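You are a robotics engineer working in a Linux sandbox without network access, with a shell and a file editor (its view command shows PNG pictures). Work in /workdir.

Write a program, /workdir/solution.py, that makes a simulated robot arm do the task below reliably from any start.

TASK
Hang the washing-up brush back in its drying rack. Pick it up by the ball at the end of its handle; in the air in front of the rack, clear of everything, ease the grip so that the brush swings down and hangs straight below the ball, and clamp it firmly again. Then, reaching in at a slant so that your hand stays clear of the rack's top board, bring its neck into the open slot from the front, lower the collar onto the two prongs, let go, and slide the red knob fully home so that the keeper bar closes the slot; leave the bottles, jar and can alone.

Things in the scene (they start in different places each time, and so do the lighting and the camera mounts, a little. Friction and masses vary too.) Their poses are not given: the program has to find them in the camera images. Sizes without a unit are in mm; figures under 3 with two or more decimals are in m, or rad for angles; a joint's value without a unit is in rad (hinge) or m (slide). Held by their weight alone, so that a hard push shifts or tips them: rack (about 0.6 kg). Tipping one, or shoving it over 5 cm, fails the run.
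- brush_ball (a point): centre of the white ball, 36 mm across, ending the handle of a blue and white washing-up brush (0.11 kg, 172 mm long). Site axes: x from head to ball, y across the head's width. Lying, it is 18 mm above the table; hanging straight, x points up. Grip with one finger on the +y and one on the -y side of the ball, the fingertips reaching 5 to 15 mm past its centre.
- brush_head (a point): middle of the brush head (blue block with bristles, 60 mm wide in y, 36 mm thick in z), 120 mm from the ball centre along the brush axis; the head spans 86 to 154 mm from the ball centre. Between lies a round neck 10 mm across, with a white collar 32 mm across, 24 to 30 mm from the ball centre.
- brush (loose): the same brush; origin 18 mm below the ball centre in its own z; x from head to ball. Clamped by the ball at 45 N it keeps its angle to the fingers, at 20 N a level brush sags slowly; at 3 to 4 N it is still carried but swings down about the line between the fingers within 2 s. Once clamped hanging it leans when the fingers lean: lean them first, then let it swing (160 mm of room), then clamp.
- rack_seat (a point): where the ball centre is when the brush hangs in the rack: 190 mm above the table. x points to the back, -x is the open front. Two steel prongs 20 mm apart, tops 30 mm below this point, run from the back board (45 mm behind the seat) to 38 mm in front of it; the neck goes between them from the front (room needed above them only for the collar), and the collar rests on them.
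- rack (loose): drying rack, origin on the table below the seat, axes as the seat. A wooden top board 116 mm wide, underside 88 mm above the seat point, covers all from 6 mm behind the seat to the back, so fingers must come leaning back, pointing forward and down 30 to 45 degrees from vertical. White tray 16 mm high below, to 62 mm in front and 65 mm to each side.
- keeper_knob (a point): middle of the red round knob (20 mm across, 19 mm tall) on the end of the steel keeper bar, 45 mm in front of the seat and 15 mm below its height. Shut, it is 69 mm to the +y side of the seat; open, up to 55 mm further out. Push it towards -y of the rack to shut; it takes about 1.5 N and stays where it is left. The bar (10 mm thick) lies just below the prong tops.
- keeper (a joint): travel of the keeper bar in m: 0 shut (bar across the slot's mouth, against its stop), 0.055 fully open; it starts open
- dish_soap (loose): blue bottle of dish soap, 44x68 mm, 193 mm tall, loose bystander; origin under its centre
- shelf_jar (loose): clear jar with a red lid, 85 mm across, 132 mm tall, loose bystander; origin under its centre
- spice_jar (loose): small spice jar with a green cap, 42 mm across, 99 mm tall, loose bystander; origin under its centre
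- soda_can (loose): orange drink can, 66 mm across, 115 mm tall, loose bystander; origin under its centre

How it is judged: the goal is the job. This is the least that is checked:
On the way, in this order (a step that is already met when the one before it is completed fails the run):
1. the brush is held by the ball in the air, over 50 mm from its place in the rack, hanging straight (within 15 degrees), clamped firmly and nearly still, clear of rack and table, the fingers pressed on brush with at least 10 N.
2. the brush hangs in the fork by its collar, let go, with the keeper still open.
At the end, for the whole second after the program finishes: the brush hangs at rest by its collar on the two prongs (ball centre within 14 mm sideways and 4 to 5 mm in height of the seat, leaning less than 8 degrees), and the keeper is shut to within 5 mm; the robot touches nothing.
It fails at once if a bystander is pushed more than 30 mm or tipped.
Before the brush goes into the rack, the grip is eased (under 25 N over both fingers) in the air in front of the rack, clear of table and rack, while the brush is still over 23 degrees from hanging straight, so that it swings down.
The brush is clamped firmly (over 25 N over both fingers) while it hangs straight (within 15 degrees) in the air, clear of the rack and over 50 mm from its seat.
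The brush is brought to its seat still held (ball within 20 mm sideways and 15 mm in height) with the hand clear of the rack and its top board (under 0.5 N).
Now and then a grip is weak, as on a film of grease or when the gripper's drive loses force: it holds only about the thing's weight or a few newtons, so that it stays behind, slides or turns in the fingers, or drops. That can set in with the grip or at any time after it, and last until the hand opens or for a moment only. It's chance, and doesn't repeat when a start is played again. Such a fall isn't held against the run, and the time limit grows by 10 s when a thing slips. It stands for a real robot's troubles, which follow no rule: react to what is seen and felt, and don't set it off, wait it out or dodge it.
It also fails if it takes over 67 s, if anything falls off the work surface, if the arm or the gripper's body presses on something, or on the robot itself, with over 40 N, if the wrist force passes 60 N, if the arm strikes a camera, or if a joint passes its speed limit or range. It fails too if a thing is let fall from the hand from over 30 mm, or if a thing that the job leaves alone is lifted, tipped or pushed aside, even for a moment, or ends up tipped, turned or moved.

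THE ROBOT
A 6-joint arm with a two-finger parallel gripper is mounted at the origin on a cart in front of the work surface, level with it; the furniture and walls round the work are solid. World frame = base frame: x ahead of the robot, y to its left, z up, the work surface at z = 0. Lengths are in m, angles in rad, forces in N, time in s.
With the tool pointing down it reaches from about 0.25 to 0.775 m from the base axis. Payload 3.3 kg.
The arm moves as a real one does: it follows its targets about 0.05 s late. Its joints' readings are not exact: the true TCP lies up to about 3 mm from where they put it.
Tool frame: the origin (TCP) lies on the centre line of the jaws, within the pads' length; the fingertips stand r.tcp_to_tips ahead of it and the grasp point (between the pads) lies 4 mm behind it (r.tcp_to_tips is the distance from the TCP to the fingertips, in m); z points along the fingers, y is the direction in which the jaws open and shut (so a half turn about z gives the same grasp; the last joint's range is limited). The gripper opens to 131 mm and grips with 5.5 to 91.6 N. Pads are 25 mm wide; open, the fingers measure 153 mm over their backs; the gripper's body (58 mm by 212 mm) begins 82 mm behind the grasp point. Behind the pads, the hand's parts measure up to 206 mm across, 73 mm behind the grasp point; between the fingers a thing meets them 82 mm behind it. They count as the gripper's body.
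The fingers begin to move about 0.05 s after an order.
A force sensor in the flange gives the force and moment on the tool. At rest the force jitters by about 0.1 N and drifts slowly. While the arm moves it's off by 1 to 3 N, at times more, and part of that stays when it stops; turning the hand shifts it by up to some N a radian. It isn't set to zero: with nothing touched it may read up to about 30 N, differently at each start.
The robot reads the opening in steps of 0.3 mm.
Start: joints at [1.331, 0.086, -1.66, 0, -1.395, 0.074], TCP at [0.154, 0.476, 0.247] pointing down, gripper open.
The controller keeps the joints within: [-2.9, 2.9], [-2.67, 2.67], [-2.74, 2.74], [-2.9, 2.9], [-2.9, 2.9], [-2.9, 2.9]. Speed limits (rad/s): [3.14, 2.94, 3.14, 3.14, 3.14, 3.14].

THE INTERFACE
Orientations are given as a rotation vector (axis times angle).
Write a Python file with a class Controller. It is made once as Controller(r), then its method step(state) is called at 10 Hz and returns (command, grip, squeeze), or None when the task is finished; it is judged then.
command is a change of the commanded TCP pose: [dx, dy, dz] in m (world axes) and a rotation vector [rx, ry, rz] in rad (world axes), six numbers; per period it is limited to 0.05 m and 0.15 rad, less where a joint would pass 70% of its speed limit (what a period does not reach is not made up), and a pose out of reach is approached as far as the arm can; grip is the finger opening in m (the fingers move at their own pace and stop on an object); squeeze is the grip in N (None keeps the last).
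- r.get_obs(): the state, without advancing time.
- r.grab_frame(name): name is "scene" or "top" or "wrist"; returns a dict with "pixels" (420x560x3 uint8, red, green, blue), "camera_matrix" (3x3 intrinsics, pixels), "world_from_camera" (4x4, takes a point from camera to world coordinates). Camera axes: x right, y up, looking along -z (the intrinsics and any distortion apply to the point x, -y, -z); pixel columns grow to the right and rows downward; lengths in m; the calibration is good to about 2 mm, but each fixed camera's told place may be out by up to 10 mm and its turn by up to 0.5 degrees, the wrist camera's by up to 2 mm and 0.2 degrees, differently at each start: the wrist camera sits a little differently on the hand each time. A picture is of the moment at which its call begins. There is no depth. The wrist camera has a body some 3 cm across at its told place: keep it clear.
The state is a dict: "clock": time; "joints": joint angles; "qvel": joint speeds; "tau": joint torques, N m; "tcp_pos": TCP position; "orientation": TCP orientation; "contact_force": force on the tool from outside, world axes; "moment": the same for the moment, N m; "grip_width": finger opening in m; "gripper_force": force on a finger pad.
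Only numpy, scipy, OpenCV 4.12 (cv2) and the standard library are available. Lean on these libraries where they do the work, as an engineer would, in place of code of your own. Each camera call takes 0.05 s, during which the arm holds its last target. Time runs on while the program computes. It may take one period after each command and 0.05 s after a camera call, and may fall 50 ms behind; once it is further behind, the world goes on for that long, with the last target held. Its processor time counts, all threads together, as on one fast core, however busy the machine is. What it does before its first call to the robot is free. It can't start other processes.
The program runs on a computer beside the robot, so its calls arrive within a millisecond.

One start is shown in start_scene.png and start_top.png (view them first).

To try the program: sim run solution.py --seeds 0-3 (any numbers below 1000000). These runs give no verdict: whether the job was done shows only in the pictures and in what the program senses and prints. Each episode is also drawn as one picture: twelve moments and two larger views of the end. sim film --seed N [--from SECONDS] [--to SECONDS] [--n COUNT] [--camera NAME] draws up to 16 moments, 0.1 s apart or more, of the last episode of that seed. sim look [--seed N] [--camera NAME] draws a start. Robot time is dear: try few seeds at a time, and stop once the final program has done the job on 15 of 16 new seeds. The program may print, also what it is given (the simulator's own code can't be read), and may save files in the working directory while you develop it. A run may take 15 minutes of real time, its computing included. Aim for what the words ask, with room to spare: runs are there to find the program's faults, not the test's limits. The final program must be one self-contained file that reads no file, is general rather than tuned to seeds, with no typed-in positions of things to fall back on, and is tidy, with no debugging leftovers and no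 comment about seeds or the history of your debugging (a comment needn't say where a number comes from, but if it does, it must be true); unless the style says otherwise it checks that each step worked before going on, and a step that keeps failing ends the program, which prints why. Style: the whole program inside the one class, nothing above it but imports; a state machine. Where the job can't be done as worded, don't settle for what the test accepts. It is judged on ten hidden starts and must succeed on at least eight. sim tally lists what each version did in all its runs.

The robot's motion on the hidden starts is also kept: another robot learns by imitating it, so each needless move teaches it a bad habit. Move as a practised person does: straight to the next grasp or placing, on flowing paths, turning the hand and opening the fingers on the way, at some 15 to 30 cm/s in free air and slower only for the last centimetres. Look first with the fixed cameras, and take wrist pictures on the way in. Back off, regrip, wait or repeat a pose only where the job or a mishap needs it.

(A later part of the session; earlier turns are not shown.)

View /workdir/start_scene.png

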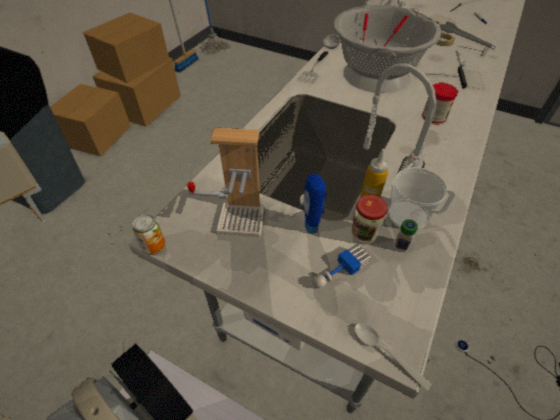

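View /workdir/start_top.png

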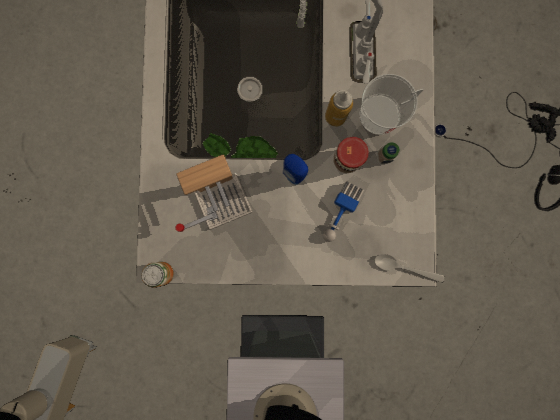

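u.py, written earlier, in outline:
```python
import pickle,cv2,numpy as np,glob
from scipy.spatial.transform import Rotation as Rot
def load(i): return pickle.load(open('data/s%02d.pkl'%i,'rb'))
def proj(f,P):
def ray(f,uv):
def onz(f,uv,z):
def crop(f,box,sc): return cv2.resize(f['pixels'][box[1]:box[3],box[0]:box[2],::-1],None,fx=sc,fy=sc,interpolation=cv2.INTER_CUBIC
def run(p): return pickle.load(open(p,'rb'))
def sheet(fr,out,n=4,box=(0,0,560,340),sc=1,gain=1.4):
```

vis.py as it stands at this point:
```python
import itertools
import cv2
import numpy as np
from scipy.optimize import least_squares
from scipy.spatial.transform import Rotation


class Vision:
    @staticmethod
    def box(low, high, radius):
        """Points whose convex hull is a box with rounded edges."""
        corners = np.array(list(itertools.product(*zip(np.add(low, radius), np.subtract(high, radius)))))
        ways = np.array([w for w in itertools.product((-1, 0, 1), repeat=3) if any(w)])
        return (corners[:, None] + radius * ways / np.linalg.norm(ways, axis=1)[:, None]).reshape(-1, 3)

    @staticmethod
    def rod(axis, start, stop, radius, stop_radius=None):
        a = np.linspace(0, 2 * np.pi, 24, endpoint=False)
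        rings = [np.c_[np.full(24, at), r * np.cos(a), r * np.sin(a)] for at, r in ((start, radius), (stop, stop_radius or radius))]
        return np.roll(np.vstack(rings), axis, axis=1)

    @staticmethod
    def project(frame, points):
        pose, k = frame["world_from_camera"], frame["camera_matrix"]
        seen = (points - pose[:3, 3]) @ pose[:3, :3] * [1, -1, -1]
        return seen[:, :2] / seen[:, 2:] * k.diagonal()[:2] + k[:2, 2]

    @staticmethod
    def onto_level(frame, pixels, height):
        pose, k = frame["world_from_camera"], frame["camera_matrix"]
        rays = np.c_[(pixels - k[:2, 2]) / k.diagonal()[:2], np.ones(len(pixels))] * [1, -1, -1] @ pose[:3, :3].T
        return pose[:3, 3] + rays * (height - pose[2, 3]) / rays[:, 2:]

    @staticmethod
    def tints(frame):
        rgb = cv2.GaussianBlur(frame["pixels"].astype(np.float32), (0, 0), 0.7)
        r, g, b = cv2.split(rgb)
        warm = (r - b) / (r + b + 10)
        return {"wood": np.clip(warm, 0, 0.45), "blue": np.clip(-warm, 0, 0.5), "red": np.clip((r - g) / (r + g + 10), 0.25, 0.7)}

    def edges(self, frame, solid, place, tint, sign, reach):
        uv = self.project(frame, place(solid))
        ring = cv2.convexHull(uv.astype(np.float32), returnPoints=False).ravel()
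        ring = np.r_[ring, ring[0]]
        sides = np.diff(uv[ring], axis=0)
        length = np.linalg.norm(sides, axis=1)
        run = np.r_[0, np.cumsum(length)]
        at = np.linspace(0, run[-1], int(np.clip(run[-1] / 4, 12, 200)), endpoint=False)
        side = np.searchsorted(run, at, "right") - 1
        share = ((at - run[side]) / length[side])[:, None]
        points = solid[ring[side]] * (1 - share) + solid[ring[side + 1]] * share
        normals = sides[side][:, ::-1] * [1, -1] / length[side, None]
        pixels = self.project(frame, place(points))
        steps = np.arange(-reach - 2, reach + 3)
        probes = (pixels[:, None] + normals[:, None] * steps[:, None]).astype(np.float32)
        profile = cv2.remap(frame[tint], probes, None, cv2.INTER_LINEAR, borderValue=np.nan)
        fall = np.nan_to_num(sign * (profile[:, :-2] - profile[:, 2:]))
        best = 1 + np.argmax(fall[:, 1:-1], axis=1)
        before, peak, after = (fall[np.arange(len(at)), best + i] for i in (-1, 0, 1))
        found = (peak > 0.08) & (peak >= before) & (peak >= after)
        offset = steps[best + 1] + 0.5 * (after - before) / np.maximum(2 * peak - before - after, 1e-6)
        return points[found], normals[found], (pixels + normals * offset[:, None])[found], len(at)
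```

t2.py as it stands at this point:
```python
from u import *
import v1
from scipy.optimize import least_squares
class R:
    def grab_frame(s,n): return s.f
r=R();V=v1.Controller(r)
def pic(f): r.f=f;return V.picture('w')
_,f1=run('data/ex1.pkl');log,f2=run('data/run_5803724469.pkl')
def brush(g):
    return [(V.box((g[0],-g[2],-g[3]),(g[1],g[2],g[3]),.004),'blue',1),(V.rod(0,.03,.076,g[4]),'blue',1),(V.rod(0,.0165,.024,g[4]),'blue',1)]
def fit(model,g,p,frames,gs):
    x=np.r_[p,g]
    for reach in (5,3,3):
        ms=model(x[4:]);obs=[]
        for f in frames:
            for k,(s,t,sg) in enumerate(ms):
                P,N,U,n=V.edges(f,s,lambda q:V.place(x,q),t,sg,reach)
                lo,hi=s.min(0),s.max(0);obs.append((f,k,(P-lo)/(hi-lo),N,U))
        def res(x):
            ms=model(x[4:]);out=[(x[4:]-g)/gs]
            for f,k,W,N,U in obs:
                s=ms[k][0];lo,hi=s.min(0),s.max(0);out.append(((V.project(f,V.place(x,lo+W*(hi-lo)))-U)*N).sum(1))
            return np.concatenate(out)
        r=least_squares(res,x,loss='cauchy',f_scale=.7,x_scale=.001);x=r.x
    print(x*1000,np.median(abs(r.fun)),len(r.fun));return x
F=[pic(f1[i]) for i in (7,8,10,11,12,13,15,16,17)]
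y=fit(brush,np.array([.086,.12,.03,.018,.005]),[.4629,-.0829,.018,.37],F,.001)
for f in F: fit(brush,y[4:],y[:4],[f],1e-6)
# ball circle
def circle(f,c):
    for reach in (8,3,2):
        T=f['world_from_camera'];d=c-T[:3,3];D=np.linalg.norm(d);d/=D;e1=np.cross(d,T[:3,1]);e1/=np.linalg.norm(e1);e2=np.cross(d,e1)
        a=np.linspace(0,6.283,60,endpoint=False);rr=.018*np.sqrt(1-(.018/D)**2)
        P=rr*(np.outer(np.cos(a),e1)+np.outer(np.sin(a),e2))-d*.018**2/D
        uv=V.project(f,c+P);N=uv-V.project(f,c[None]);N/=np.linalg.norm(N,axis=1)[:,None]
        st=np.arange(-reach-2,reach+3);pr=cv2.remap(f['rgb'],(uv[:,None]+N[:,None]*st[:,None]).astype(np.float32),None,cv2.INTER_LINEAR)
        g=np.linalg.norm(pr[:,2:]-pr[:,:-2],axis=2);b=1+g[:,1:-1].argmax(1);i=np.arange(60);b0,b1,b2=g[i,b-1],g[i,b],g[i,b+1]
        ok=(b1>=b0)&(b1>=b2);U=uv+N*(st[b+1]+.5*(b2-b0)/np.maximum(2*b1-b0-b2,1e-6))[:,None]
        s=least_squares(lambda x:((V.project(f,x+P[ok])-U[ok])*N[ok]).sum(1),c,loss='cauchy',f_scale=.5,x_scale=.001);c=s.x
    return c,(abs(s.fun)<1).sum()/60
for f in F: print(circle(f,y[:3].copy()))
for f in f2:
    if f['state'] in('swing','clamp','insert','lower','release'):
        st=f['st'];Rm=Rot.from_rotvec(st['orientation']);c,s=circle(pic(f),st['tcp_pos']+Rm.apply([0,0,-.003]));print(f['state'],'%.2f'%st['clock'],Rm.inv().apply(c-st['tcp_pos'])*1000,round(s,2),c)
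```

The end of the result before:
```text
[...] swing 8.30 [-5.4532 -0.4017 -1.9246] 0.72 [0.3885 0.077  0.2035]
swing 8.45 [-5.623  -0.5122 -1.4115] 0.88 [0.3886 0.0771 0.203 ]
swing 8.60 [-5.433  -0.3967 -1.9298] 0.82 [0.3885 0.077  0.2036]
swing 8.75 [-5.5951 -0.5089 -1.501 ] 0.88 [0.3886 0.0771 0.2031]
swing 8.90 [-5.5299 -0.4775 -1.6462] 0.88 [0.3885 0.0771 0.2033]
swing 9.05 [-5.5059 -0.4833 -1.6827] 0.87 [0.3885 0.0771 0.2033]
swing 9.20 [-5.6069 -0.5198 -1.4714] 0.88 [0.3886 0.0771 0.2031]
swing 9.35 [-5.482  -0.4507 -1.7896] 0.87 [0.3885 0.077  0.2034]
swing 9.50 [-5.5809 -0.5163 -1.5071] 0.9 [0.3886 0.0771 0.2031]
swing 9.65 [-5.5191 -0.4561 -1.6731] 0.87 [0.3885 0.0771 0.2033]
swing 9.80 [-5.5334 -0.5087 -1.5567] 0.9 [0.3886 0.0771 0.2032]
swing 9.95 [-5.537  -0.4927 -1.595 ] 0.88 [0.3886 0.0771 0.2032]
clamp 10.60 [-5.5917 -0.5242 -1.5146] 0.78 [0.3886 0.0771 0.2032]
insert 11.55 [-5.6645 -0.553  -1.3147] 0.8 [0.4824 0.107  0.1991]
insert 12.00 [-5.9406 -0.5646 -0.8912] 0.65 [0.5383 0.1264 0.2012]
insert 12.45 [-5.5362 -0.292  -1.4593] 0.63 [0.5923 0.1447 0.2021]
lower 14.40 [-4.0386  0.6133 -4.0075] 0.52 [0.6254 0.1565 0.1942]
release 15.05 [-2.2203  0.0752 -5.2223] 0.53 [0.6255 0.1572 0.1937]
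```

```bash
cd /workdir; cat > solution.py <<'E'
import itertools

import cv2
import numpy as np
from scipy.interpolate import BPoly
from scipy.optimize import least_squares
from scipy.spatial.transform import Rotation


class Controller:
    """Hangs the washing-up brush in its rack and shuts the keeper.

    A state machine: each state is a method that runs once per period and returns the name of
    the next state, or nothing to stay.

        look > reach > close > carry > swing > clamp > insert > lower > release
             > round_knob > push > check_keeper > withdraw > done

    After a mishap, "lost", "stand_clear" and "carry_back" > "set_down" > "let_go" lead back to
    "look", and "check_seat" leads to a fresh grip on the prongs.

    A hand pose is (x, y, z, yaw, lean), where lean swings the fingers from pointing down towards
    pointing forward. A thing's pose is (x, y, z, yaw). The rack's origin is on the table below
    the seat; the brush's is the ball centre, with x running towards the head.
    """

    PERIOD = 0.1
    TRIES = 4

    BALL_RADIUS = 0.018
    BRUSH_LENGTH = 0.154
    SEAT_HEIGHT = 0.19
    KNOB_X, KNOB_SHUT_Y, KNOB_HEIGHT = -0.045, 0.069, 0.174

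    RACK_LEAN = 0.6
    SWING_SPOT = (-0.228, 0.0, 0.203)           # rack frame
    BALL_IN_HAND = (0.002, 0.0, -0.003)         # tool frame; leaves room for creep in the swing
    OPEN, PINCH = 0.066, 0.015                  # finger openings
    FIRM, BRAKING, EASED = 55.0, 9.0, 5.5       # grip forces

    def __init__(self, r):
        cv2.setNumThreads(1)
        self.r = r
        self.state, self.ticks = "look", 0
        self.failures = {}
        self.pose = self.home = self.rack = None
        self.speed = 0.0
        self.grip, self.squeeze = self.OPEN, self.FIRM
        self.top_error = None

        # Convex solids, each with the colour map in which its outline shows.
        self.brush_blue = [(self.box((0.086, -0.0294, -0.018), (0.119, 0.0294, 0.018), 0.004), "blue"),
                           (self.rod(0.03, 0.076, 0.0047), "blue"),
                           (self.rod(0.0165, 0.024, 0.0047), "blue")]
        self.brush_cone = self.rod(0.076, 0.086, 0.005, 0.008)
        self.collar = self.rod(0.024, 0.03, 0.016)
        self.rack_parts = [(self.box((0.045, -0.0497, 0.011), (0.056, 0.0497, 0.278), 0.001), "wood"),
                           (self.box((0.039, -0.03, 0.136), (0.046, 0.03, 0.164), 0.0015), "steel"),
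                           (self.box((-0.038, 0.01, 0.15), (0.042, 0.02, 0.16), 0.0015), "steel"),
                           (self.box((-0.038, -0.02, 0.15), (0.042, -0.01, 0.16), 0.0015), "steel")]
        # The ways the brush can come to rest: its turn, and the ball's height.
        self.rests = {"flat": (Rotation.identity(), self.BALL_RADIUS),
                      "on edge": (Rotation.from_euler("xy", [np.pi / 2, -0.14]), self.BALL_RADIUS),
                      "upright": (Rotation.from_euler("y", np.pi / 2), self.BRUSH_LENGTH)}

    def step(self, state):
        self.obs = state
        if self.pose is None:
            self.resync()
            self.home = self.pose.copy()
        self.last, self.travelling = self.pose.copy(), False
        holding = self.state in ("carry", "swing", "clamp", "insert", "lower", "carry_back", "set_down")
        if holding and not self.ball_between_fingers():
            following = self.retry("lost", "the brush slipped out of the fingers")
        else:
            following = getattr(self, self.state)()
        self.ticks += 1
        if following:
            self.state, self.ticks = following, 0
        if self.state == "done":
            return None
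        if not self.travelling:
            self.speed = 0.0
        turn = self.attitude(self.pose) * self.attitude(self.last).inv()
        return np.r_[self.pose[:3] - self.last[:3], turn.as_rotvec()], self.grip, self.squeeze

    def retry(self, state, why):
        """Go to the given state after a failed check, or end if that check keeps failing."""
        self.failures[why] = self.failures.get(why, 0) + 1
        if self.failures[why] >= self.TRIES:
            return self.give_up(f"{why} ({self.TRIES} times)")
        print(f"{self.obs['clock']:.1f} s: {why}")
        return state

    @staticmethod
    def give_up(why):
        print(f"Stopped: {why}")
        return "done"

    # ---------------------------------------------------------------- states of the job

    def look(self):
        """Find the rack and the brush, and choose a grasp."""
        first = self.rack is None
        for camera in ("top", "scene") if first else ("wrist", "top", "scene"):
            frame = self.picture(camera)
            if self.rack is None and not self.find_rack(frame):
                return self.retry("look", "the rack is not seen")
            found = self.find_brush(frame, ["flat"] if first else self.rests)
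            if found:
                self.brush, self.rest = found
                self.seen_by = camera
                if not self.choose_grasp():
                    return self.give_up("the brush lies where the hand cannot reach it safely")
                return "reach"
        return self.retry("stand_clear", "the brush is not seen")

    def reach(self):
        """Sweep to the ball and come in along the fingers, correcting from wrist pictures."""
        if self.ticks == 0:
            self.grip, self.squeeze = self.OPEN, self.FIRM
            self.start = self.pose.copy()
            distance = np.linalg.norm(self.grasp()[:3] - self.pose[:3])
            self.arc = min(0.16, 0.7 * distance)
            self.start[2] = max(self.start[2], self.brush[2] + self.arc)
            self.marks = [mark for mark in (0.15, 0.06) if self.rest != "hung" and distance > 0.02]
        elif self.passed_mark():
            self.refine_brush(self.picture("wrist"))
            if not self.marks and self.seen_by != "wrist":
                return self.retry("look", "the brush is not where it was seen")
        grasp = self.grasp()
        if self.follow([self.start, self.backed(grasp, 1.3 * self.arc), self.backed(grasp, self.arc), grasp], 0.3):
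            return "close"

    def close(self):
        self.grip = self.PINCH
        if self.clamped():
            self.held = np.array(self.BALL_IN_HAND)
            return "insert" if self.rest == "hung" else "carry"
        if self.ticks > 7:
            return self.retry("lost", "the fingers did not get a firm hold of the ball")

    def carry(self):
        """Lift the brush and bring it in front of the rack, leaning the fingers on the way."""
        if self.ticks == 0:
            self.start = self.pose.copy()
            self.lifted = self.backed(self.pose, max(0.15 - self.pose[2], 0.04))
        if self.follow([self.lifted, self.ball_at(*self.SWING_SPOT)], 0.25, landing=0.04):
            return "swing"

    def swing(self):
        """Ease the grip, at first only so far that it brakes the swing, until the brush hangs still."""
        if self.ticks == 0:
            angle = self.hang_angle(self.picture("wrist"))
            as_picked = angle > 0.52 if angle is not None else self.head_behind
            if not (as_picked and self.clamped()):
                return self.retry("carry_back", "the brush turned in a weak grip")
            self.squeeze, self.angles = self.BRAKING, []
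        elif self.ticks >= 6:
            self.squeeze = self.EASED
            if self.ticks >= 8 and self.hangs_still():
                self.squeeze = self.FIRM
                return "clamp"
            if self.ticks > 35:
                return self.retry("carry_back", "the brush did not come to hang straight")

    def clamp(self):
        """Check that the brush is clamped and plumb, and see where the ball has crept to."""
        if self.ticks < 2:
            return None
        if not self.clamped():
            return self.retry("carry_back", "the grip stayed weak") if self.ticks > 4 else None
        self.resync()
        frame = self.picture("wrist")
        self.see_held_ball(frame)
        angle = self.hang_angle(frame)
        if angle is None or abs(angle) > 0.17:
            return self.retry("carry_back", "the brush was clamped askew")
        return "insert"

    def insert(self):
        """Bring the neck into the slot with the collar above the prongs, sinking towards the seat."""
        if self.ticks == 0:
            self.located = self.rest == "hung"
            self.marks = [] if self.located else [0.175, 0.115]
            self.entry = self.in_rack(self.held_ball())[0] / 2
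            self.loads = []
        elif self.passed_mark() or not (self.marks or self.located):
            frame = self.picture("wrist")
            self.see_held_ball(frame)
            if self.see_rack(frame, (8, 3) if self.located else (24, 9, 3)):
                self.located = True
                self.see_knob(frame)
            elif not (self.marks or self.located):
                return self.retry(None, "the prongs are not seen")
        self.loads.append(self.obs["contact_force"])
        if np.linalg.norm(self.loads[-1] - np.median(self.loads, axis=0)) > 12:
            return self.retry("carry_back", "the brush met something on the way in")
        above = self.SEAT_HEIGHT + 0.014
        guides = [self.ball_at(self.entry, 0, above), self.ball_at(0, 0, above), self.ball_at(0, 0, above),
                  self.ball_at(0, 0, self.SEAT_HEIGHT + 0.004)]
        if self.follow(guides, 0.16, landing=0.015):
            return "lower"

    def lower(self):
        """Sink until the prongs take the brush's weight."""
        if self.ticks == 0:
            self.unloaded = np.median(self.loads[-4:], axis=0)[2]
        if self.obs["contact_force"][2] - self.unloaded > 1.4:
            self.pose[2] = self.obs["tcp_pos"][2]
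            return "release"
        if self.in_rack(self.held_ball())[2] < self.SEAT_HEIGHT - 0.005:
            return "release"
        self.pose[2] -= 0.001

    def release(self):
        self.grip = 0.058
        if self.obs["grip_width"] > 0.05:
            self.ball = self.held_ball()
            return "check_seat"
        if self.ticks > 10:
            return self.give_up("the fingers do not open")

    def check_seat(self):
        """With the fingers open round it, see whether the brush hangs at the seat."""
        frame = self.picture("wrist")
        self.see_rack(frame, (8, 3), keep_height=True)
        x, y, _ = self.in_rack(self.ball)
        ball = self.find_ball(frame, self.place(self.rack, np.array([x, y, self.SEAT_HEIGHT])), 0.001)
        if ball is None:
            if self.ticks < 2:
                return None
            return self.retry("stand_clear", "the brush is not on the prongs")
        if np.linalg.norm(self.in_rack(ball)[:2]) < 0.009:
            return "round_knob"
        self.brush, self.rest = np.r_[ball, self.rack[3]], "hung"
        self.grasp_turn, self.grasp_lean = 0.0, self.RACK_LEAN
        return self.retry("reach", "the brush hangs short of the seat")

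    def round_knob(self):
        """Back off the ball and arc over the knob to its far side, closing the fingers on the way."""
        if self.ticks == 0:
            self.lifted = self.backed(self.pose, 0.065)
            self.knob_gap = 0.0185
        elif self.in_rack(self.obs["tcp_pos"])[1] > 0.03:
            self.grip = 0.0
        x, y = self.KNOB_X + 0.004, self.knob_y + self.knob_gap + 0.007
        guides = [self.lifted, self.hand_at(x, 0, 0.235), self.hand_at(x, y + 0.018, 0.245),
                  self.hand_at(x, y + 0.018, 0.192), self.hand_at(x, y, 0.189)]
        if self.follow(guides, 0.2, landing=0.035):
            return "push"

    def push(self):
        """Slide the knob home with the back of a finger.

        The rack is so light that it tends to slide instead of the keeper. The finger therefore
        wipes downwards as it goes, which presses the rack onto the table.
        """
        if self.ticks == 0:
            self.marks = [0.014] if self.knob_y - self.KNOB_SHUT_Y > 0.02 else []
            self.push_height = min(0.178, self.in_rack(self.pose[:3])[2])
        elif self.passed_mark():
            self.see_keeper(self.picture("wrist"))
        if self.follow([self.hand_at(self.KNOB_X + 0.004, self.KNOB_SHUT_Y + self.knob_gap, self.push_height)],
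                       0.04, landing=0.012):
            return "check_keeper"

    def check_keeper(self):
        if self.ticks == 0:
            return None
        if not self.see_keeper(self.picture("wrist")):
            return self.retry(None, "the knob is not seen")
        if self.knob_y - self.KNOB_SHUT_Y > 0.0015:
            self.resync()
            return self.retry("push", "the keeper is not quite shut")
        return "withdraw"

    def withdraw(self):
        if self.ticks == 0:
            x, y, z = self.in_rack(self.pose[:3])
            self.lifted = self.hand_at(x, y + 0.02, z)
        if self.follow([self.lifted, self.backed(self.lifted, 0.05)], 0.2, landing=0.05):
            if self.find_ball(self.picture("wrist"), self.place(self.rack, np.array([0, 0, self.SEAT_HEIGHT])), 0.001) is None:
                return self.give_up("the keeper is shut, but the brush is not seen at its seat")
            print("The brush hangs in the rack and the keeper is shut.")
            return "done"

    # ---------------------------------------------------------------- states after a mishap

    def lost(self):
        """Open the hand and let the brush come to rest."""
        if self.ticks == 0:
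            self.grip, self.squeeze = self.OPEN, self.FIRM
            self.ball = self.obs["tcp_pos"].copy()
        if self.ticks < 6:
            return None
        x, y, z = self.in_rack(self.ball)
        if x > -0.07 and abs(y) < 0.03 and z > self.SEAT_HEIGHT - 0.02:
            return "check_seat"
        return "look"

    def stand_clear(self):
        """Give the cameras a free view: first back from the rack and up, then aside to the start."""
        if self.ticks == 0:
            self.grip = self.OPEN
            self.lifted = self.backed(self.pose, 0.08)
            lookout = self.hand_at(-0.27, -0.04, 0.28)
            lookout[4] = 0.3
            self.goal = self.home if self.failures.get("the brush is not seen", 0) > 1 else lookout
        if self.follow([self.lifted, self.goal], 0.3, landing=0.05):
            return "look"

    def carry_back(self):
        """Take a badly held brush to the free place it came from, to stand it there for a new grip."""
        if self.ticks == 0:
            self.squeeze = self.FIRM
            self.lifted = self.ball_at(*self.SWING_SPOT)
            self.goal = np.r_[self.free_spot, self.BRUSH_LENGTH + 0.022, self.rack[3], 0.0]
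        if self.follow([self.lifted, self.goal], 0.2, landing=0.03):
            return "set_down"

    def set_down(self):
        """Let the brush hang plumb just above the table, then stand it on its head."""
        if self.ticks == 0:
            self.squeeze, self.angles, self.unloaded = self.EASED, [], None
        elif self.unloaded is None:
            if self.hangs_still() or self.ticks > 20:
                self.see_held_ball(self.picture("wrist"))
                self.unloaded = self.obs["contact_force"][2]
        else:
            gap = self.held_ball()[2] - self.BRUSH_LENGTH
            if gap < -0.005 or (gap < 0.006 and self.obs["contact_force"][2] - self.unloaded > 1.4):
                return "lost"
            self.pose[2] -= 0.003 if gap > 0.008 else 0.0012

    # ---------------------------------------------------------------- the hand

    def ball_between_fingers(self):
        return 0.031 < self.obs["grip_width"] < 0.039

    def clamped(self):
        return self.ball_between_fingers() and self.obs["gripper_force"] > 0.6 * self.FIRM

    def hangs_still(self):
        """Take one more picture; true when the last three show the brush plumb and at rest."""
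        self.angles.append(self.hang_angle(self.picture("wrist")))
        recent = self.angles[-3:]
        return len(recent) == 3 and None not in recent and np.ptp(recent) < 0.06 and abs(recent[-1]) < 0.09

    def held_ball(self):
        return self.obs["tcp_pos"] + Rotation.from_rotvec(self.obs["orientation"]).apply(self.held)

    def grasp(self):
        pose = np.r_[self.brush[:3], self.brush[3] + self.grasp_turn, self.grasp_lean]
        pose[:3] -= self.attitude(pose).apply(self.BALL_IN_HAND)
        if self.rest in ("flat", "on edge") and self.grasp_lean > 0.3:
            pose = self.backed(pose, 0.003)     # keeps the corners of the leaning fingertips off the table
        return pose

    def choose_grasp(self):
        """Choose the hand's turn and lean: jaws across the brush, and the hand clear of the rack."""
        bearing = np.arctan2(self.brush[1], self.brush[0])
        self.brush[3] = bearing + self.wrap(self.brush[3] - bearing)
        off = self.brush[3] - bearing
        for turn in sorted((0.0, -np.pi * np.sign(off)), key=lambda t: abs(off + t)):
            if abs(off + turn) > 2.2:
                continue
            self.head_behind = turn != 0 and self.rest != "upright"
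            # An upright brush is taken with upright fingers, so that it has a way to swing once they lean.
            for lean in (-0.1,) if self.rest == "upright" else (0.45,) if self.head_behind else (0.2, 0.45):
                self.grasp_turn, self.grasp_lean = turn, lean
                if min(self.clearance(self.backed(self.grasp(), back)) for back in (0, 0.04, 0.08)) > 0.01:
                    return True
        return False

    def clearance(self, pose):
        """Least distance from the gripper's body and the wrist camera to the rack."""
        body = list(itertools.product((-0.029, 0.029), np.linspace(-0.106, 0.106, 12), (-0.077, -0.12, -0.16)))
        camera = list(itertools.product((0.064, 0.094), (0.002, 0.032), (-0.162, -0.192)))
        points = self.in_rack(pose[:3] + self.attitude(pose).apply(body + camera))
        blocks = [((0.006, -0.065, 0.0), (0.06, 0.065, 0.29)), ((-0.056, -0.03, 0.14), (0.006, 0.136, 0.185))]
        return min(np.linalg.norm(points - np.clip(points, low, high), axis=1).min() for low, high in blocks)

    # ---------------------------------------------------------------- motion

    def follow(self, guides, cruise, landing=0.02):
        """Move one period along the Bezier curve from the state's first pose through the guides.

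        The guides may change on the way; changes are blended in. True on arrival.
        """
        if self.ticks == 0:
            self.route, self.along = np.vstack([self.pose, guides]), 0.0
        self.route[1:] += 0.6 * (guides - self.route[1:])
        curve = BPoly(self.route[:, None], [0, 1])
        knots = np.linspace(0, 1, 200)
        run = np.r_[0, np.cumsum(np.linalg.norm(np.diff(curve(knots), axis=0) * [1, 1, 1, 0.25, 0.25], axis=1))]
        gone = np.interp(self.along, knots, run)
        self.speed = min(self.speed + 0.5 * self.PERIOD, cruise, landing + 2.2 * (run[-1] - gone))
        gone += self.speed * self.PERIOD
        self.along, self.left = np.interp(gone, run, knots), run[-1] - gone
        self.pose, self.travelling = curve(self.along), True
        return self.left <= 0

    def passed_mark(self):
        """True once for each of the marks, which are distances from the end of the route."""
        if self.marks and self.left < self.marks[0]:
            self.marks.pop(0)
            return True
        return False

    def resync(self):
        """With the arm at rest, count further moves from its measured pose."""
        _, pitch, yaw = Rotation.from_rotvec(self.obs["orientation"]).as_euler("xyz")
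        self.pose = np.r_[self.obs["tcp_pos"], yaw, -pitch]
        self.last = self.pose.copy()

    def hand_at(self, x, y, z):
        """The leaning hand pose that has the TCP at a point of the rack frame."""
        return np.r_[self.place(self.rack, np.array([x, y, z])), self.rack[3], self.RACK_LEAN]

    def ball_at(self, x, y, z):
        """The leaning hand pose that has the held ball at a point of the rack frame."""
        pose = self.hand_at(x, y, z)
        pose[:3] -= self.attitude(pose).apply(self.held)
        return pose

    def backed(self, pose, distance):
        return pose - np.r_[self.attitude(pose).apply([0, 0, distance]), 0, 0]

    @staticmethod
    def attitude(pose):
        return Rotation.from_euler("xyz", [np.pi, -pose[4], pose[3]])

    # ---------------------------------------------------------------- seeing the rack

    def find_rack(self, frame):
        """Locate the rack roughly by its top board, with the knob telling front from back."""
        knobs = [self.onto_level(frame, blob, self.KNOB_HEIGHT + 0.008).mean(0)
                 for blob in self.blobs(frame["red"] > 0.3, 15)]
        boards = []
        for level in (0.14, 0.18, 0.22, 0.27):
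            mask = ((frame["wood"] > level) & (frame["rgb"][..., 0] > 0.9)).astype(np.uint8)
            for blob in self.blobs(cv2.morphologyEx(mask, cv2.MORPH_OPEN, np.ones((3, 3))), 500):
                centre, size, angle = cv2.minAreaRect(self.onto_level(frame, blob, 0.288)[:, :2].astype(np.float32))
                misfit = abs(min(size) - 0.053) + abs(max(size) - 0.115)
                boards.append((misfit, centre, np.radians(angle + 90 * (size[0] > size[1]))))
        for misfit, centre, angle in sorted(boards):
            for yaw, knob in itertools.product((self.wrap(angle), self.wrap(angle + np.pi)), knobs):
                rack = np.r_[self.place(np.r_[centre, 0, yaw], np.array([-0.032, 0, 0])), yaw]
                x, y, _ = self.in_rack(knob, rack)
                if misfit < 0.025 and abs(x - self.KNOB_X) < 0.02 and 0.055 < y < 0.14:
                    self.rack, self.knob_y = rack, y
                    return True
        return False

    def see_rack(self, frame, reaches, keep_height=False):
        """Refine the rack's pose from the outlines of its back board, plate and prongs."""
        spread = [0.005, 0.005, 1e-5 if keep_height else 0.001, 0.01]
        rack, share = self.fit(frame, self.rack_parts, self.place, self.rack, spread, reaches)
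        if share > 0.3:
            self.rack = rack
        return share > 0.3

    def see_knob(self, frame):
        for blob in self.blobs((frame["red"] > 0.4) & frame["clear"], 500):
            x, y, _ = self.in_rack(self.onto_level(frame, blob.mean(0)[None], self.rack[2] + self.KNOB_HEIGHT)[0])
            if abs(x - self.KNOB_X) < 0.008 and 0.055 < y < 0.14 and blob[:, 0].min() > 0:
                self.knob_y = y
                return True
        return False

    def see_keeper(self, frame):
        """While pushing: follow the rack if it has shifted, and measure the knob against rack and hand."""
        if not (self.see_rack(frame, (16, 6, 3), keep_height=True) and self.see_knob(frame)):
            return False
        self.knob_gap = np.clip(self.in_rack(self.obs["tcp_pos"])[1] - self.knob_y, 0.014, 0.024)
        return True

    # ---------------------------------------------------------------- seeing the brush

    def find_brush(self, frame, rests, near=None):
        """The pose and way of resting that best explain a blue patch, or None."""
        best, best_match = None, 0.66
        for blob, rest in itertools.product(self.blobs(frame["is_blue"], 80), rests):
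            turn, height = self.rests[rest]
            points = self.onto_level(frame, blob, 0.06 if rest == "upright" else 0.025)
            middle = points.mean(0)
            spokes = points - middle
            way = -spokes[np.argmax(np.linalg.norm(spokes, axis=1))]
            if np.linalg.norm(way) > 0.11 or (near is not None and np.linalg.norm(middle[:2] - near[:2]) > 0.14):
                continue
            if rest == "upright":
                guess = np.r_[middle[:2], height, self.block_yaw(spokes)]
            else:
                guess = np.r_[(middle - 0.093 * way / np.linalg.norm(way))[:2], height, np.arctan2(way[1], way[0])]
            pose, match = self.fit_brush(frame, rest, guess, (10, 4, 2))
            if match > best_match:
                best, best_match = (pose, rest), match
        return best

    @staticmethod
    def block_yaw(spokes):
        _, size, angle = cv2.minAreaRect(spokes[:, :2].astype(np.float32))
        return np.radians(angle + 90 * (size[0] > size[1]))

    def fit_brush(self, frame, rest, guess, reaches):
        """Fit the brush's pose; also gives the overlap of the expected and the seen blue."""
        turn = self.rests[rest][0]
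        parts = [(turn.apply(solid), tint) for solid, tint in self.brush_blue[:1 if rest == "upright" else 3]]
        pose, _ = self.fit(frame, parts, self.place, guess, [0.02, 0.02, 0.0007, 0.3], reaches)
        expected = self.draw_blue(frame, pose[:3], Rotation.from_euler("z", pose[3]) * turn)
        x, y, w, h = cv2.boundingRect(expected.astype(np.uint8))
        window = np.s_[max(y - h // 3, 0):y + h + h // 3, max(x - w // 3, 0):x + w + w // 3]
        expected, seen = expected[window], frame["is_blue"][window]
        return pose, np.sum(expected & seen) / max(np.sum(expected | seen), 1)

    def refine_brush(self, frame):
        """Correct the brush's pose from a wrist picture taken on the way in."""
        pose, match = self.fit_brush(frame, self.rest, self.brush, (10, 4, 2)) if self.seen_by == "wrist" else (None, 0)
        if match < 0.75:
            found = self.find_brush(frame, [self.rest], near=self.brush)
            pose = found[0] if found else None
        if pose is None or self.head_behind:
            start = self.brush if pose is None else pose
            ball = self.find_ball(frame, start[:3], 0.0005)
            pose = pose if ball is None else np.r_[ball, start[3]]
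        if pose is None:
            return
        if self.top_error is None:
            # The top camera's error shows at the brush, and is much the same at the rack.
            self.top_error = (pose[:3] - self.brush[:3]) * [1, 1, 0] * (self.seen_by == "top")
            self.rack[:3] += self.top_error
            self.free_spot = pose[:2] + 0.03 * np.array([np.cos(pose[3]), np.sin(pose[3])])
        pose[3] = self.brush[3] + self.wrap(2 * (pose[3] - self.brush[3])) / 2
        self.brush, self.seen_by = pose, "wrist"

    def find_ball(self, frame, guess, height_spread):
        """The ball's centre from its outline, or None."""
        eye = frame["world_from_camera"][:3, 3]
        distance = np.linalg.norm(guess - eye)
        depth = self.BALL_RADIUS ** 2 / distance
        rim = self.rod(depth, depth, np.sqrt(self.BALL_RADIUS ** 2 - depth ** 2), sides=48)
        rim = Rotation.align_vectors([eye - guess], [[1, 0, 0]])[0].apply(rim)
        ball, share = self.fit(frame, [(rim, "rgb")], np.add, guess, [0.01, 0.01, height_spread], (14, 6, 2))
        return ball if share > 0.45 else None

    def see_held_ball(self, frame):
        ball = self.find_ball(frame, self.held_ball(), 0.002)
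        if ball is not None:
            held = Rotation.from_rotvec(self.obs["orientation"]).inv().apply(ball - self.obs["tcp_pos"])
            if abs(held[1]) < 0.004:
                self.held = held

    def hang_angle(self, frame):
        """How far the held brush is swung forward from plumb; None when the hand hides its head."""
        self.see_held_ball(frame)
        ball = self.held_ball()
        column = int(self.project(frame, ball[None])[0, 0])
        band = np.s_[:, column - 60:column + 80]
        seen = frame["is_blue"][band]
        if seen.sum() < 60:
            return None
        angles = np.radians(np.r_[-24:-12:4, -12:12:1.5, 12:36:4, 36:130:10])
        turns = Rotation.from_euler("yz", [(np.pi / 2 - angle, self.pose[3]) for angle in angles])
        return angles[np.argmin([np.count_nonzero(self.draw_blue(frame, ball, turn)[band] ^ seen) for turn in turns])]

    def draw_blue(self, frame, ball, turn):
        """The pixels in which the brush would look blue."""
        eye = frame["world_from_camera"][:3, 3]
        canvas = np.zeros(frame["clear"].shape, np.uint8)
        solids = [solid for solid, _ in self.brush_blue] + [self.brush_cone, self.collar]
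        head_is_nearer = turn.apply([1, 0, 0]) @ (eye - ball) > 0.06
        for solid in solids[:-1]:
            self.fill(canvas, frame, ball + turn.apply(solid), 1)
        self.fill(canvas, frame, ball + turn.apply(self.collar), 0)
        if not head_is_nearer:
            pose = frame["world_from_camera"]
            radius = frame["camera_matrix"][0, 0] * self.BALL_RADIUS / ((eye - ball) @ pose[:3, 2])
            cv2.circle(canvas, self.project(frame, ball[None])[0].round().astype(int), int(abs(radius) + 0.5), 0, -1)
        return canvas.view(bool) & frame["clear"]

    # ---------------------------------------------------------------- pictures and model fitting

    def picture(self, camera):
        """A frame with its colour maps and the mask of the pixels that the hand leaves clear."""
        frame = dict(self.r.grab_frame(camera))
        if camera == "top" and self.top_error is not None:
            frame["world_from_camera"] = frame["world_from_camera"].copy()
            frame["world_from_camera"][:3, 3] += self.top_error
        rgb = cv2.GaussianBlur(frame["pixels"].astype(np.float32), (0, 0), 0.7)
        rgb /= np.median(rgb[:320:8, ::8], axis=(0, 1)).mean()
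        r, g, b = cv2.split(rgb)
        clear = np.ones(r.shape, np.uint8)
        if camera == "wrist":
            hand, half = Rotation.from_rotvec(self.obs["orientation"]), self.obs["grip_width"] / 2
            for low, high in (((-0.0125, half, -0.08), (0.0125, half + 0.011, 0.008)),
                              ((-0.0125, -half - 0.011, -0.08), (0.0125, -half, 0.008)),
                              ((-0.029, -0.106, -0.12), (0.03, 0.106, -0.086))):
                self.fill(clear, frame, self.obs["tcp_pos"] + hand.apply(list(itertools.product(*zip(low, high)))), 0)
        clear = clear.view(bool)
        wood = np.clip((r - b) / (r + b + 0.1), 0, 0.45)
        frame.update(rgb=rgb, wood=wood, steel=-wood, blue=b - r, red=(r - g) / (r + g + 0.1), clear=clear,
                     is_blue=(b - r > 0.15 * (r + g + b + 0.1)) & clear)
        return frame

    def fit(self, frame, parts, place, guess, spread, reaches):
        """Adjust a pose until the parts' outlines lie on edges in the picture.

        Edges are searched for within each of the reaches (pixels) in turn; spread says how far the
        guess is trusted. Gives the pose and the share of the outline that found its edge.
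        """
        pose = np.array(guess, float)
        for reach in reaches:
            found = [self.edges(frame, solid, place(pose, solid), tint, reach) for solid, tint in parts]
            points, normals, pixels = (np.vstack([part[i] for part in found]) for i in range(3))
            if len(points) < 10:
                return pose, 0.0

            def misfit(trial):
                gaps = np.sum((self.project(frame, place(trial, points)) - pixels) * normals, axis=1)
                return np.r_[gaps, (trial - guess) / spread]

            result = least_squares(misfit, pose, loss="soft_l1" if reach > 5 else "cauchy", f_scale=0.7,
                                   x_scale=spread, max_nfev=8)
            pose = result.x
        return pose, np.sum(abs(result.fun[:len(points)]) < 1) / sum(part[3] for part in found)

    def edges(self, frame, solid, placed, tint, reach):
        """Search across a convex solid's outline for the steepest fall of its colour.

        Gives the model points that found an edge, the outward normals, the edge pixels and the
        number of points that lie in the picture.
        """
        corners = self.project(frame, placed)
        ring = cv2.convexHull(corners.astype(np.float32), returnPoints=False).ravel()
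        ring = np.r_[ring, ring[0]]
        sides = np.diff(corners[ring], axis=0)
        length = np.linalg.norm(sides, axis=1) + 1e-9
        run = np.r_[0, np.cumsum(length)]
        at = np.linspace(0, run[-1], int(np.clip(run[-1] / 4, 12, 200)), endpoint=False)
        side = np.searchsorted(run, at, "right") - 1
        first, second = ring[side], ring[side + 1]
        share = ((at - run[side]) / length[side])[:, None]
        points = solid[first] * (1 - share) + solid[second] * share
        pixels = self.project(frame, placed[first] * (1 - share) + placed[second] * share)
        normals = sides[side][:, ::-1] * [1, -1] / length[side, None]

        steps = np.arange(-reach - 2, reach + 3)
        probes = (pixels[:, None] + normals[:, None] * steps[:, None]).astype(np.float32)
        profile = cv2.remap(frame[tint], probes, None, cv2.INTER_LINEAR, borderMode=cv2.BORDER_REPLICATE)
        fall = profile[:, :-2] - profile[:, 2:]
        if fall.ndim == 3:
            fall = np.linalg.norm(fall, axis=2)
        best = 1 + np.argmax(fall[:, 1:-1], axis=1)
        before, peak, after = (fall[np.arange(len(at)), best + i] for i in (-1, 0, 1))
        offset = steps[best + 1] + 0.5 * (after - before) / np.maximum(2 * peak - before - after, 1e-6)
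        inside = np.all((pixels > 2) & (pixels < np.array(frame["clear"].shape[::-1]) - 3), axis=1)
        found = inside & (peak > 0.07) & (peak >= before) & (peak >= after)
        return points[found], normals[found], (pixels + normals * offset[:, None])[found], inside.sum()

    def fill(self, canvas, frame, points, value):
        outline = cv2.convexHull(np.clip(self.project(frame, points), -5000, 5000).astype(np.float32))
        cv2.fillConvexPoly(canvas, (outline * 16).round().astype(np.int32), value, shift=4)

    @staticmethod
    def blobs(mask, least):
        count, labels, stats, _ = cv2.connectedComponentsWithStats(mask.astype(np.uint8))
        return [cv2.findNonZero((labels == i).view(np.uint8))[:, 0]
                for i in range(1, count) if stats[i, cv2.CC_STAT_AREA] >= least]

    # ---------------------------------------------------------------- geometry

    @staticmethod
    def project(frame, points):
        pose, k = frame["world_from_camera"], frame["camera_matrix"]
        seen = (points - pose[:3, 3]) @ pose[:3, :3] * [1, -1, -1]
        return seen[:, :2] / seen[:, 2:] * k.diagonal()[:2] + k[:2, 2]

    @staticmethod
    def onto_level(frame, pixels, height):
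        pose, k = frame["world_from_camera"], frame["camera_matrix"]
        rays = np.c_[(pixels - k[:2, 2]) / k.diagonal()[:2], np.ones(len(pixels))] * [1, -1, -1] @ pose[:3, :3].T
        return pose[:3, 3] + rays * (height - pose[2, 3]) / rays[:, 2:]

    @staticmethod
    def place(pose, points):
        """World coordinates of points given in the frame of a thing's pose."""
        c, s = np.cos(pose[3]), np.sin(pose[3])
        return points @ np.array([[c, s, 0], [-s, c, 0], [0, 0, 1]]) + pose[:3]

    def in_rack(self, points, rack=None):
        rack = self.rack if rack is None else rack
        return self.place(np.r_[0, 0, 0, -rack[3]], points - rack[:3])

    @staticmethod
    def wrap(angle):
        return (angle + np.pi) % (2 * np.pi) - np.pi

    @staticmethod
    def box(low, high, radius):
        """Points whose convex hull is a box with rounded edges."""
        corners = np.array(list(itertools.product(*zip(np.add(low, radius), np.subtract(high, radius)))))
        ways = np.array([way for way in itertools.product((-1, 0, 1), repeat=3) if any(way)])
        return (corners[:, None] + radius * ways / np.linalg.norm(ways, axis=1)[:, None]).reshape(-1, 3)

    @staticmethod
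    def rod(start, stop, radius, stop_radius=None, sides=20):
        """Points whose convex hull is a cylinder or cone along x."""
        round_it = np.linspace(0, 2 * np.pi, sides, endpoint=False)
        return np.vstack([np.c_[np.full(sides, x), r * np.cos(round_it), r * np.sin(round_it)]
                          for x, r in ((start, radius), (stop, stop_radius or radius))])
E
cat > off.py <<'E'
from u import *
import solution,time
class R:
    def grab_frame(s,n): return s.f
r=R();C=solution.Controller(r)
def pic(f,name=None,st=None):
    r.f=f;C.obs=st or f['st'];C.resync();return C.picture(name or f['name'])
E
cat > t3.py <<'E'
from off import *
_fb=C.fit_brush
def fb(*a):
    p,m=_fb(*a);M.append((a[1][:2],round(float(m),2)));return p,m
C.fit_brush=fb
for i in range(20):
    d=load(i);M=[];t=time.process_time();f=pic(d['top'],'top',d['state']);C.rack=None;C.find_rack(f);b=C.find_brush(f,C.rests);print(i,C.rack,round(C.knob_y,4),b,M,round(time.process_time()-t,3))
    M=[];b=C.find_brush(pic(d['scene'],'scene',d['state']),C.rests);print('    ',b,M)
log,fr=run('data/run_5803724469.pkl');C.held=np.array([0,0,-.003]);C.rack=np.array([.626,.155,0,.33])
for f in fr:
    t=time.process_time();g=pic(f);M=[];s=f['state']
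    if s=='reach': o=C.find_brush(g,C.rests),M
    elif s in('swing','clamp'): a=C.hang_angle(g);o=a and round(np.degrees(a),1),C.held*1000
    elif s in ('insert','lower','release','to_knob','push','leave'):
        C.rack,sh=C.fit(g,C.rack_parts,C.place,C.rack,[.005,.005,.001 if s=='insert' else 1e-5,.01],(24,9,3));k=C.see_knob(g)
        b=C.find_ball(g,C.place(C.rack,np.array([0,0,.19])),.001)
        o=C.rack,round(sh,2),k,round(C.knob_y,4),round(C.in_rack(C.obs['tcp_pos'])[1]-C.knob_y,4),b if b is None else C.in_rack(b)*1000
    else: continue
    print(s,'%.2f'%f['st']['clock'],*o,round(time.process_time()-t,3))
E
python3 t3.py
```

```text
0 [0.6194 0.13   0.     0.3071] 0.1178 (array([ 0.5078, -0.1066,  0.018 ,  0.0316]), 'flat') [('fl', 0.58), ('on', 0.42), ('up', 0.46), ('fl', 0.8), ('on', 0.7), ('up', 0.29)] 0.245
     (array([ 0.5016, -0.1083,  0.018 ,  0.0347]), 'flat') [('fl', 0.26), ('on', 0.24), ('up', 0.32), ('fl', 0.76), ('on', 0.59), ('up', 0.64)]
1 [0.6001 0.215  0.     0.5949] 0.1107 (array([ 0.4571, -0.0675,  0.018 ,  0.0462]), 'flat') [('fl', 0.46), ('on', 0.48), ('up', 0.42), ('fl', 0.81), ('on', 0.68), ('up', 0.27)] 0.202
     (array([ 0.4678, -0.081 ,  0.018 ,  0.0625]), 'flat') [('fl', 0.31), ('on', 0.28), ('up', 0.39), ('fl', 0.8), ('on', 0.53), ('up', 0.65)]
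2 [0.6026 0.1353 0.     0.3398] 0.1155 (array([ 0.4969, -0.1548,  0.018 , -0.237 ]), 'flat') [('fl', 0.62), ('on', 0.48), ('up', 0.46), ('fl', 0.8), ('on', 0.72), ('up', 0.46)] 0.214
     (array([ 0.4834, -0.1482,  0.018 , -0.2266]), 'flat') [('fl', 0.3), ('on', 0.29), ('up', 0.42), ('fl', 0.82), ('on', 0.6), ('up', 0.67)]
3 [0.5861 0.1191 0.     0.4861] 0.1066 (array([ 0.4653, -0.1317,  0.018 ,  0.2305]), 'flat') [('fl', 0.61), ('on', 0.49), ('up', 0.46), ('fl', 0.79), ('on', 0.67), ('up', 0.27)] 0.169
     (array([ 0.4664, -0.1207,  0.018 ,  0.2408]), 'flat') [('fl', 0.31), ('on', 0.3), ('up', 0.41), ('fl', 0.8), ('on', 0.56), ('up', 0.55)]
4 [0.6209 0.1874 0.     0.4022] 0.1059 (array([ 0.459 , -0.1302,  0.018 , -0.4586]), 'flat') [('fl', 0.6), ('on', 0.52), ('up', 0.48), ('fl', 0.81), ('on', 0.69), ('up', 0.33)] 0.214
     (array([ 0.4642, -0.1311,  0.0179, -0.4429]), 'flat') [('fl', 0.31), ('on', 0.32), ('up', 0.38), ('fl', 0.82), ('on', 0.69), ('up', 0.48)]
5 [0.6205 0.1582 0.     0.3283] 0.1132 (array([ 0.4513, -0.0786,  0.018 ,  0.3547]), 'flat') [('fl', 0.65), ('on', 0.51), ('up', 0.46), ('fl', 0.81), ('on', 0.66), ('up', 0.28)] 0.21
     (array([ 0.4565, -0.0812,  0.018 ,  0.3748]), 'flat') [('fl', 0.34), ('on', 0.3), ('up', 0.32), ('fl', 0.77), ('on', 0.57), ('up', 0.65)]
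6 [0.6075 0.1351 0.     0.4312] 0.1211 (array([ 0.4817, -0.1039,  0.018 ,  0.1821]), 'flat') [('fl', 0.51), ('on', 0.68), ('up', 0.52), ('fl', 0.77), ('on', 0.67), ('up', 0.32)] 0.213
     (array([ 0.4904, -0.0933,  0.018 ,  0.1936]), 'flat') [('fl', 0.31), ('on', 0.29), ('up', 0.4), ('fl', 0.77), ('on', 0.5), ('up', 0.47)]
7 [0.613  0.1986 0.     0.384 ] 0.109 (array([ 0.5045, -0.1793,  0.018 ,  0.2963]), 'flat') [('fl', 0.61), ('on', 0.46), ('up', 0.44), ('fl', 0.82), ('on', 0.72), ('up', 0.22)] 0.218
     (array([ 0.4929, -0.1779,  0.018 ,  0.2999]), 'flat') [('fl', 0.28), ('on', 0.27), ('up', 0.38), ('fl', 0.78), ('on', 0.57), ('up', 0.62)]
8 [0.636  0.1354 0.     0.5387] 0.1167 (array([ 0.5141, -0.0726,  0.018 , -0.4841]), 'flat') [('fl', 0.52), ('on', 0.48), ('up', 0.42), ('fl', 0.8), ('on', 0.67), ('up', 0.29)] 0.251
     (array([ 0.5015, -0.0705,  0.018 , -0.4766]), 'flat') [('fl', 0.31), ('on', 0.29), ('up', 0.41), ('fl', 0.79), ('on', 0.63), ('up', 0.57)]
9 [0.5979 0.2044 0.     0.5536] 0.1194 (array([ 0.4606, -0.1325,  0.018 , -0.3971]), 'flat') [('fl', 0.57), ('on', 0.51), ('up', 0.47), ('fl', 0.77), ('on', 0.69), ('up', 0.44)] 0.154
     (array([ 0.4734, -0.1306,  0.018 , -0.3942]), 'flat') [('fl', 0.25), ('on', 0.26), ('up', 0.33), ('fl', 0.67), ('on', 0.66), ('up', 0.44)]
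10 [0.6278 0.1244 0.     0.3499] 0.1143 (array([ 0.4403, -0.092 ,  0.018 , -0.082 ]), 'flat') [('fl', 0.62), ('on', 0.51), ('up', 0.52), ('fl', 0.7), ('on', 0.63), ('up', 0.39)] 0.177
     (array([ 0.4478, -0.0914,  0.018 , -0.0724]), 'flat') [('fl', 0.32), ('on', 0.29), ('up', 0.39), ('fl', 0.74), ('on', 0.62), ('up', 0.64)]
11 [0.5756 0.1541 0.     0.3255] 0.1075 (array([ 0.4922, -0.1723,  0.018 ,  0.4444]), 'flat') [('fl', 0.59), ('on', 0.47), ('up', 0.22), ('fl', 0.84), ('on', 0.69), ('up', 0.34)] 0.158
     (array([ 0.4958, -0.1737,  0.018 ,  0.4478]), 'flat') [('fl', 0.31), ('on', 0.29), ('up', 0.4), ('fl', 0.86), ('on', 0.6), ('up', 0.56)]
12 [0.5943 0.2104 0.     0.3692] 0.1104 (array([ 0.4487, -0.091 ,  0.018 ,  0.3834]), 'flat') [('fl', 0.55), ('on', 0.51), ('up', 0.42), ('fl', 0.82), ('on', 0.68), ('up', 0.26)] 0.153
     (array([ 0.4505, -0.1017,  0.018 ,  0.3962]), 'flat') [('fl', 0.52), ('on', 0.56), ('up', 0.61), ('fl', 0.16), ('on', 0.25), ('up', 0.23), ('fl', 0.82), ('on', 0.59), ('up', 0.49)]
13 [0.6327 0.1994 0.     0.3864] 0.1067 (array([ 0.5148, -0.1009,  0.018 ,  0.4009]), 'flat') [('fl', 0.36), ('on', 0.46), ('up', 0.49), ('fl', 0.75), ('on', 0.67), ('up', 0.36)] 0.213
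     (array([ 0.5065, -0.105 ,  0.018 ,  0.4085]), 'flat') [('fl', 0.33), ('on', 0.3), ('up', 0.41), ('fl', 0.85), ('on', 0.52), ('up', 0.61)]
14 [0.62   0.1497 0.     0.5783] 0.1161 (array([ 0.4731, -0.0796,  0.018 , -0.0297]), 'flat') [('fl', 0.62), ('on', 0.49), ('up', 0.44), ('fl', 0.79), ('on', 0.66), ('up', 0.2)] 0.218
     (array([ 0.4749, -0.0792,  0.018 , -0.0261]), 'flat') [('fl', 0.33), ('on', 0.28), ('up', 0.4), ('fl', 0.76), ('on', 0.59), ('up', 0.48)]
15 [0.6162 0.1941 0.     0.3284] 0.116 (array([ 0.4417, -0.0893,  0.018 , -0.0421]), 'flat') [('fl', 0.51), ('on', 0.55), ('up', 0.6), ('fl', 0.79), ('on', 0.67), ('up', 0.29)] 0.221
     (array([ 0.4395, -0.0975,  0.018 , -0.0467]), 'flat') [('fl', 0.37), ('on', 0.3), ('up', 0.41), ('fl', 0.84), ('on', 0.62), ('up', 0.51)]
16 [0.614  0.1232 0.     0.409 ] 0.1085 (array([ 0.7524, -0.013 ,  0.018 , -2.8763]), 'on edge') [('fl', 0.44), ('on', 0.66), ('up', 0.52), ('fl', 0.66), ('on', 0.62), ('up', 0.31)] 0.25
     (array([ 0.4673, -0.1211,  0.018 ,  0.239 ]), 'flat') [('fl', 0.3), ('on', 0.28), ('up', 0.39), ('fl', 0.82), ('on', 0.57), ('up', 0.65)]
17 [0.604  0.1408 0.     0.4126] 0.1144 (array([ 0.4263, -0.0839,  0.018 , -0.4582]), 'flat') [('fl', 0.55), ('on', 0.52), ('up', 0.46), ('fl', 0.84), ('on', 0.71), ('up', 0.34)] 0.262
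     (array([ 0.433 , -0.0701,  0.018 , -0.457 ]), 'flat') [('fl', 0.33), ('on', 0.31), ('up', 0.41), ('fl', 0.82), ('on', 0.7), ('up', 0.46)]
18 [0.6034 0.1846 0.     0.3518] 0.1204 (array([ 0.4785, -0.0932,  0.018 , -0.0303]), 'flat') [('fl', 0.46), ('on', 0.41), ('up', 0.48), ('fl', 0.78), ('on', 0.7), ('up', 0.25)] 0.238
     (array([ 0.4783, -0.1047,  0.018 , -0.032 ]), 'flat') [('fl', 0.32), ('on', 0.29), ('up', 0.39), ('fl', 0.74), ('on', 0.59), ('up', 0.58)]
19 [0.6071 0.212  0.     0.3435] 0.1101 (array([ 0.4955, -0.0747,  0.018 , -0.1878]), 'flat') [('fl', 0.56), ('on', 0.49), ('up', 0.48), ('fl', 0.77), ('on', 0.67), ('up', 0.36)] 0.162
     (array([ 0.478 , -0.0825,  0.018 , -0.1816]), 'flat') [('fl', 0.32), ('on', 0.29), ('up', 0.41), ('fl', 0.79), ('on', 0.65), ('up', 0.62)]
reach 2.35 (array([ 0.4642, -0.0822,  0.0183,  0.3773]), 'flat') [('fl', 0.94), ('on', 0.54), ('up', 0.36), ('fl', 0.09), ('on', 0.07), ('up', 0.02)] 0.17
reach 2.70 (array([ 0.4635, -0.0826,  0.0192,  0.3765]), 'flat') [('fl', 0.96), ('on', 0.62), ('up', 0.4), ('fl', 0.02), ('on', 0.05), ('up', 0.0)] 0.123
reach 2.95 (array([ 0.4634, -0.0828,  0.0195,  0.3762]), 'flat') [('fl', 0.96), ('on', 0.62), ('up', 0.36), ('fl', 0.06), ('on', 0.05), ('up', 0.0)] 0.114
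swing 6.20 116.0 [-2.8045 -1.1364 -1.6725] 0.064
swing 6.35 116.0 [-2.9166 -1.1268 -1.4292] 0.056
swing 6.50 116.0 [-2.9426 -1.1627 -1.3701] 0.057
swing 6.65 96.0 [-1.376  -0.6567 -4.3545] 0.064
swing 6.80 None [-0.6863 -0.0718 -5.1044] 0.034
swing 6.95 None [-2.5838 -0.3396 -4.5898] 0.04
swing 7.10 None [-1.6655  0.545  -8.0982] 0.032
swing 7.25 28.0 [-1.6655  0.545  -8.0982] 0.069
swing 7.40 46.0 [-3.508  -0.147  -4.3606] 0.061
swing 7.55 None [ -0.5248   0.6739 -13.7913] 0.042
swing 7.70 None [-3.1102  0.6298 -7.4618] 0.036
swing 7.85 None [-4.3506 -0.0265 -4.3668] 0.04
swing 8.00 12.0 [-5.0662 -0.6556 -2.4022] 0.059
swing 8.15 None [-5.3979 -0.5059 -1.5616] 0.041
swing 8.30 None [ -2.1828   0.6247 -11.0268] 0.036
swing 8.45 None [-5.1831 -0.1972 -2.559 ] 0.041
swing 8.60 None [-5.1831 -0.1972 -2.559 ] 0.039
swing 8.75 None [ -2.2212   0.42   -11.0462] 0.042
swing 8.90 None [ -2.2212   0.42   -11.0462] 0.038
swing 9.05 None [ -2.2212   0.42   -11.0462] 0.038
swing 9.20 None [ -2.2212   0.42   -11.0462] 0.039
swing 9.35 None [ -2.2212   0.42   -11.0462] 0.036
swing 9.50 None [ -2.2212   0.42   -11.0462] 0.034
swing 9.65 None [ -2.1358   0.6437 -11.1948] 0.031
swing 9.80 None [ -2.1358   0.6437 -11.1948] 0.034
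swing 9.95 None [ -2.1358   0.6437 -11.1948] 0.03
clamp 10.60 None [ -2.1358   0.6437 -11.1948] 0.035
insert 11.55 [0.6289 0.1588 0.0026 0.3391] 0.77 True 0.1158 -0.1165 None 0.071
insert 12.00 [0.6295 0.1588 0.0013 0.336 ] 0.68 True 0.1166 -0.1178 None 0.075
insert 12.45 [ 0.6298  0.159  -0.0003  0.3344] 0.42 False 0.1166 -0.1181 None 0.074
lower 14.40 [ 0.6285  0.162  -0.0003  0.2845] 0.17 False 0.1166 -0.1201 [ -4.2794  -3.2181 189.8033] 0.079
release 15.05 [ 0.6296  0.1589 -0.0003  0.3273] 0.31 False 0.1166 -0.1168 [ -4.2362  -0.0707 193.2485] 0.07
to_knob 15.50 [ 0.6297  0.1586 -0.0003  0.3361] 0.28 False 0.1166 -0.114 [ -6.1888  -0.5576 198.6941] 0.076
to_knob 15.95 [ 0.6301  0.1585 -0.0003  0.3449] 0.35 False 0.1166 -0.0517 [-10.2936   4.6701 205.1958] 0.071
to_knob 16.40 [ 0.6305  0.158  -0.0003  0.3465] 0.44 True 0.1157 0.0196 [ -3.3645   0.3662 190.1463] 0.071
to_knob 16.85 [ 0.631   0.1579 -0.0003  0.3476] 0.39 True 0.1158 0.038 [ -3.4839   0.6931 190.5468] 0.067
push 17.50 [ 0.6309  0.158  -0.0003  0.3457] 0.41 True 0.1158 0.0202 [ -3.6713   0.8252 191.0899] 0.077
push 17.95 [ 0.6351  0.1523 -0.0003  0.3726] 0.43 True 0.1087 0.0195 [ -3.6517   0.7938 191.0568] 0.07
push 18.40 [ 0.6373  0.1493 -0.0003  0.3961] 0.42 True 0.0933 0.0196 [ -3.6178   0.5842 190.6761] 0.073
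push 18.85 [ 0.6383  0.1476 -0.0003  0.4211] 0.42 True 0.078 0.0196 [ -3.4973   0.57   190.4406] 0.072
leave 19.20 [ 0.6414  0.1435 -0.0003  0.4603] 0.42 True 0.0766 0.0196 [ -3.5942   0.6651 190.6664] 0.069
leave 19.35 [ 0.6418  0.143  -0.0003  0.4662] 0.41 True 0.0766 0.0195 [ -3.6344   0.6519 190.6595] 0.062
leave 19.50 [ 0.6418  0.143  -0.0003  0.4665] 0.41 True 0.0766 0.0196 [ -3.6252   0.6541 190.6589] 0.063
leave 20.45 [ 0.6418  0.143  -0.0003  0.4676] 0.45 True 0.077 0.0341 [ -3.3936   0.5132 190.0549] 0.061
```

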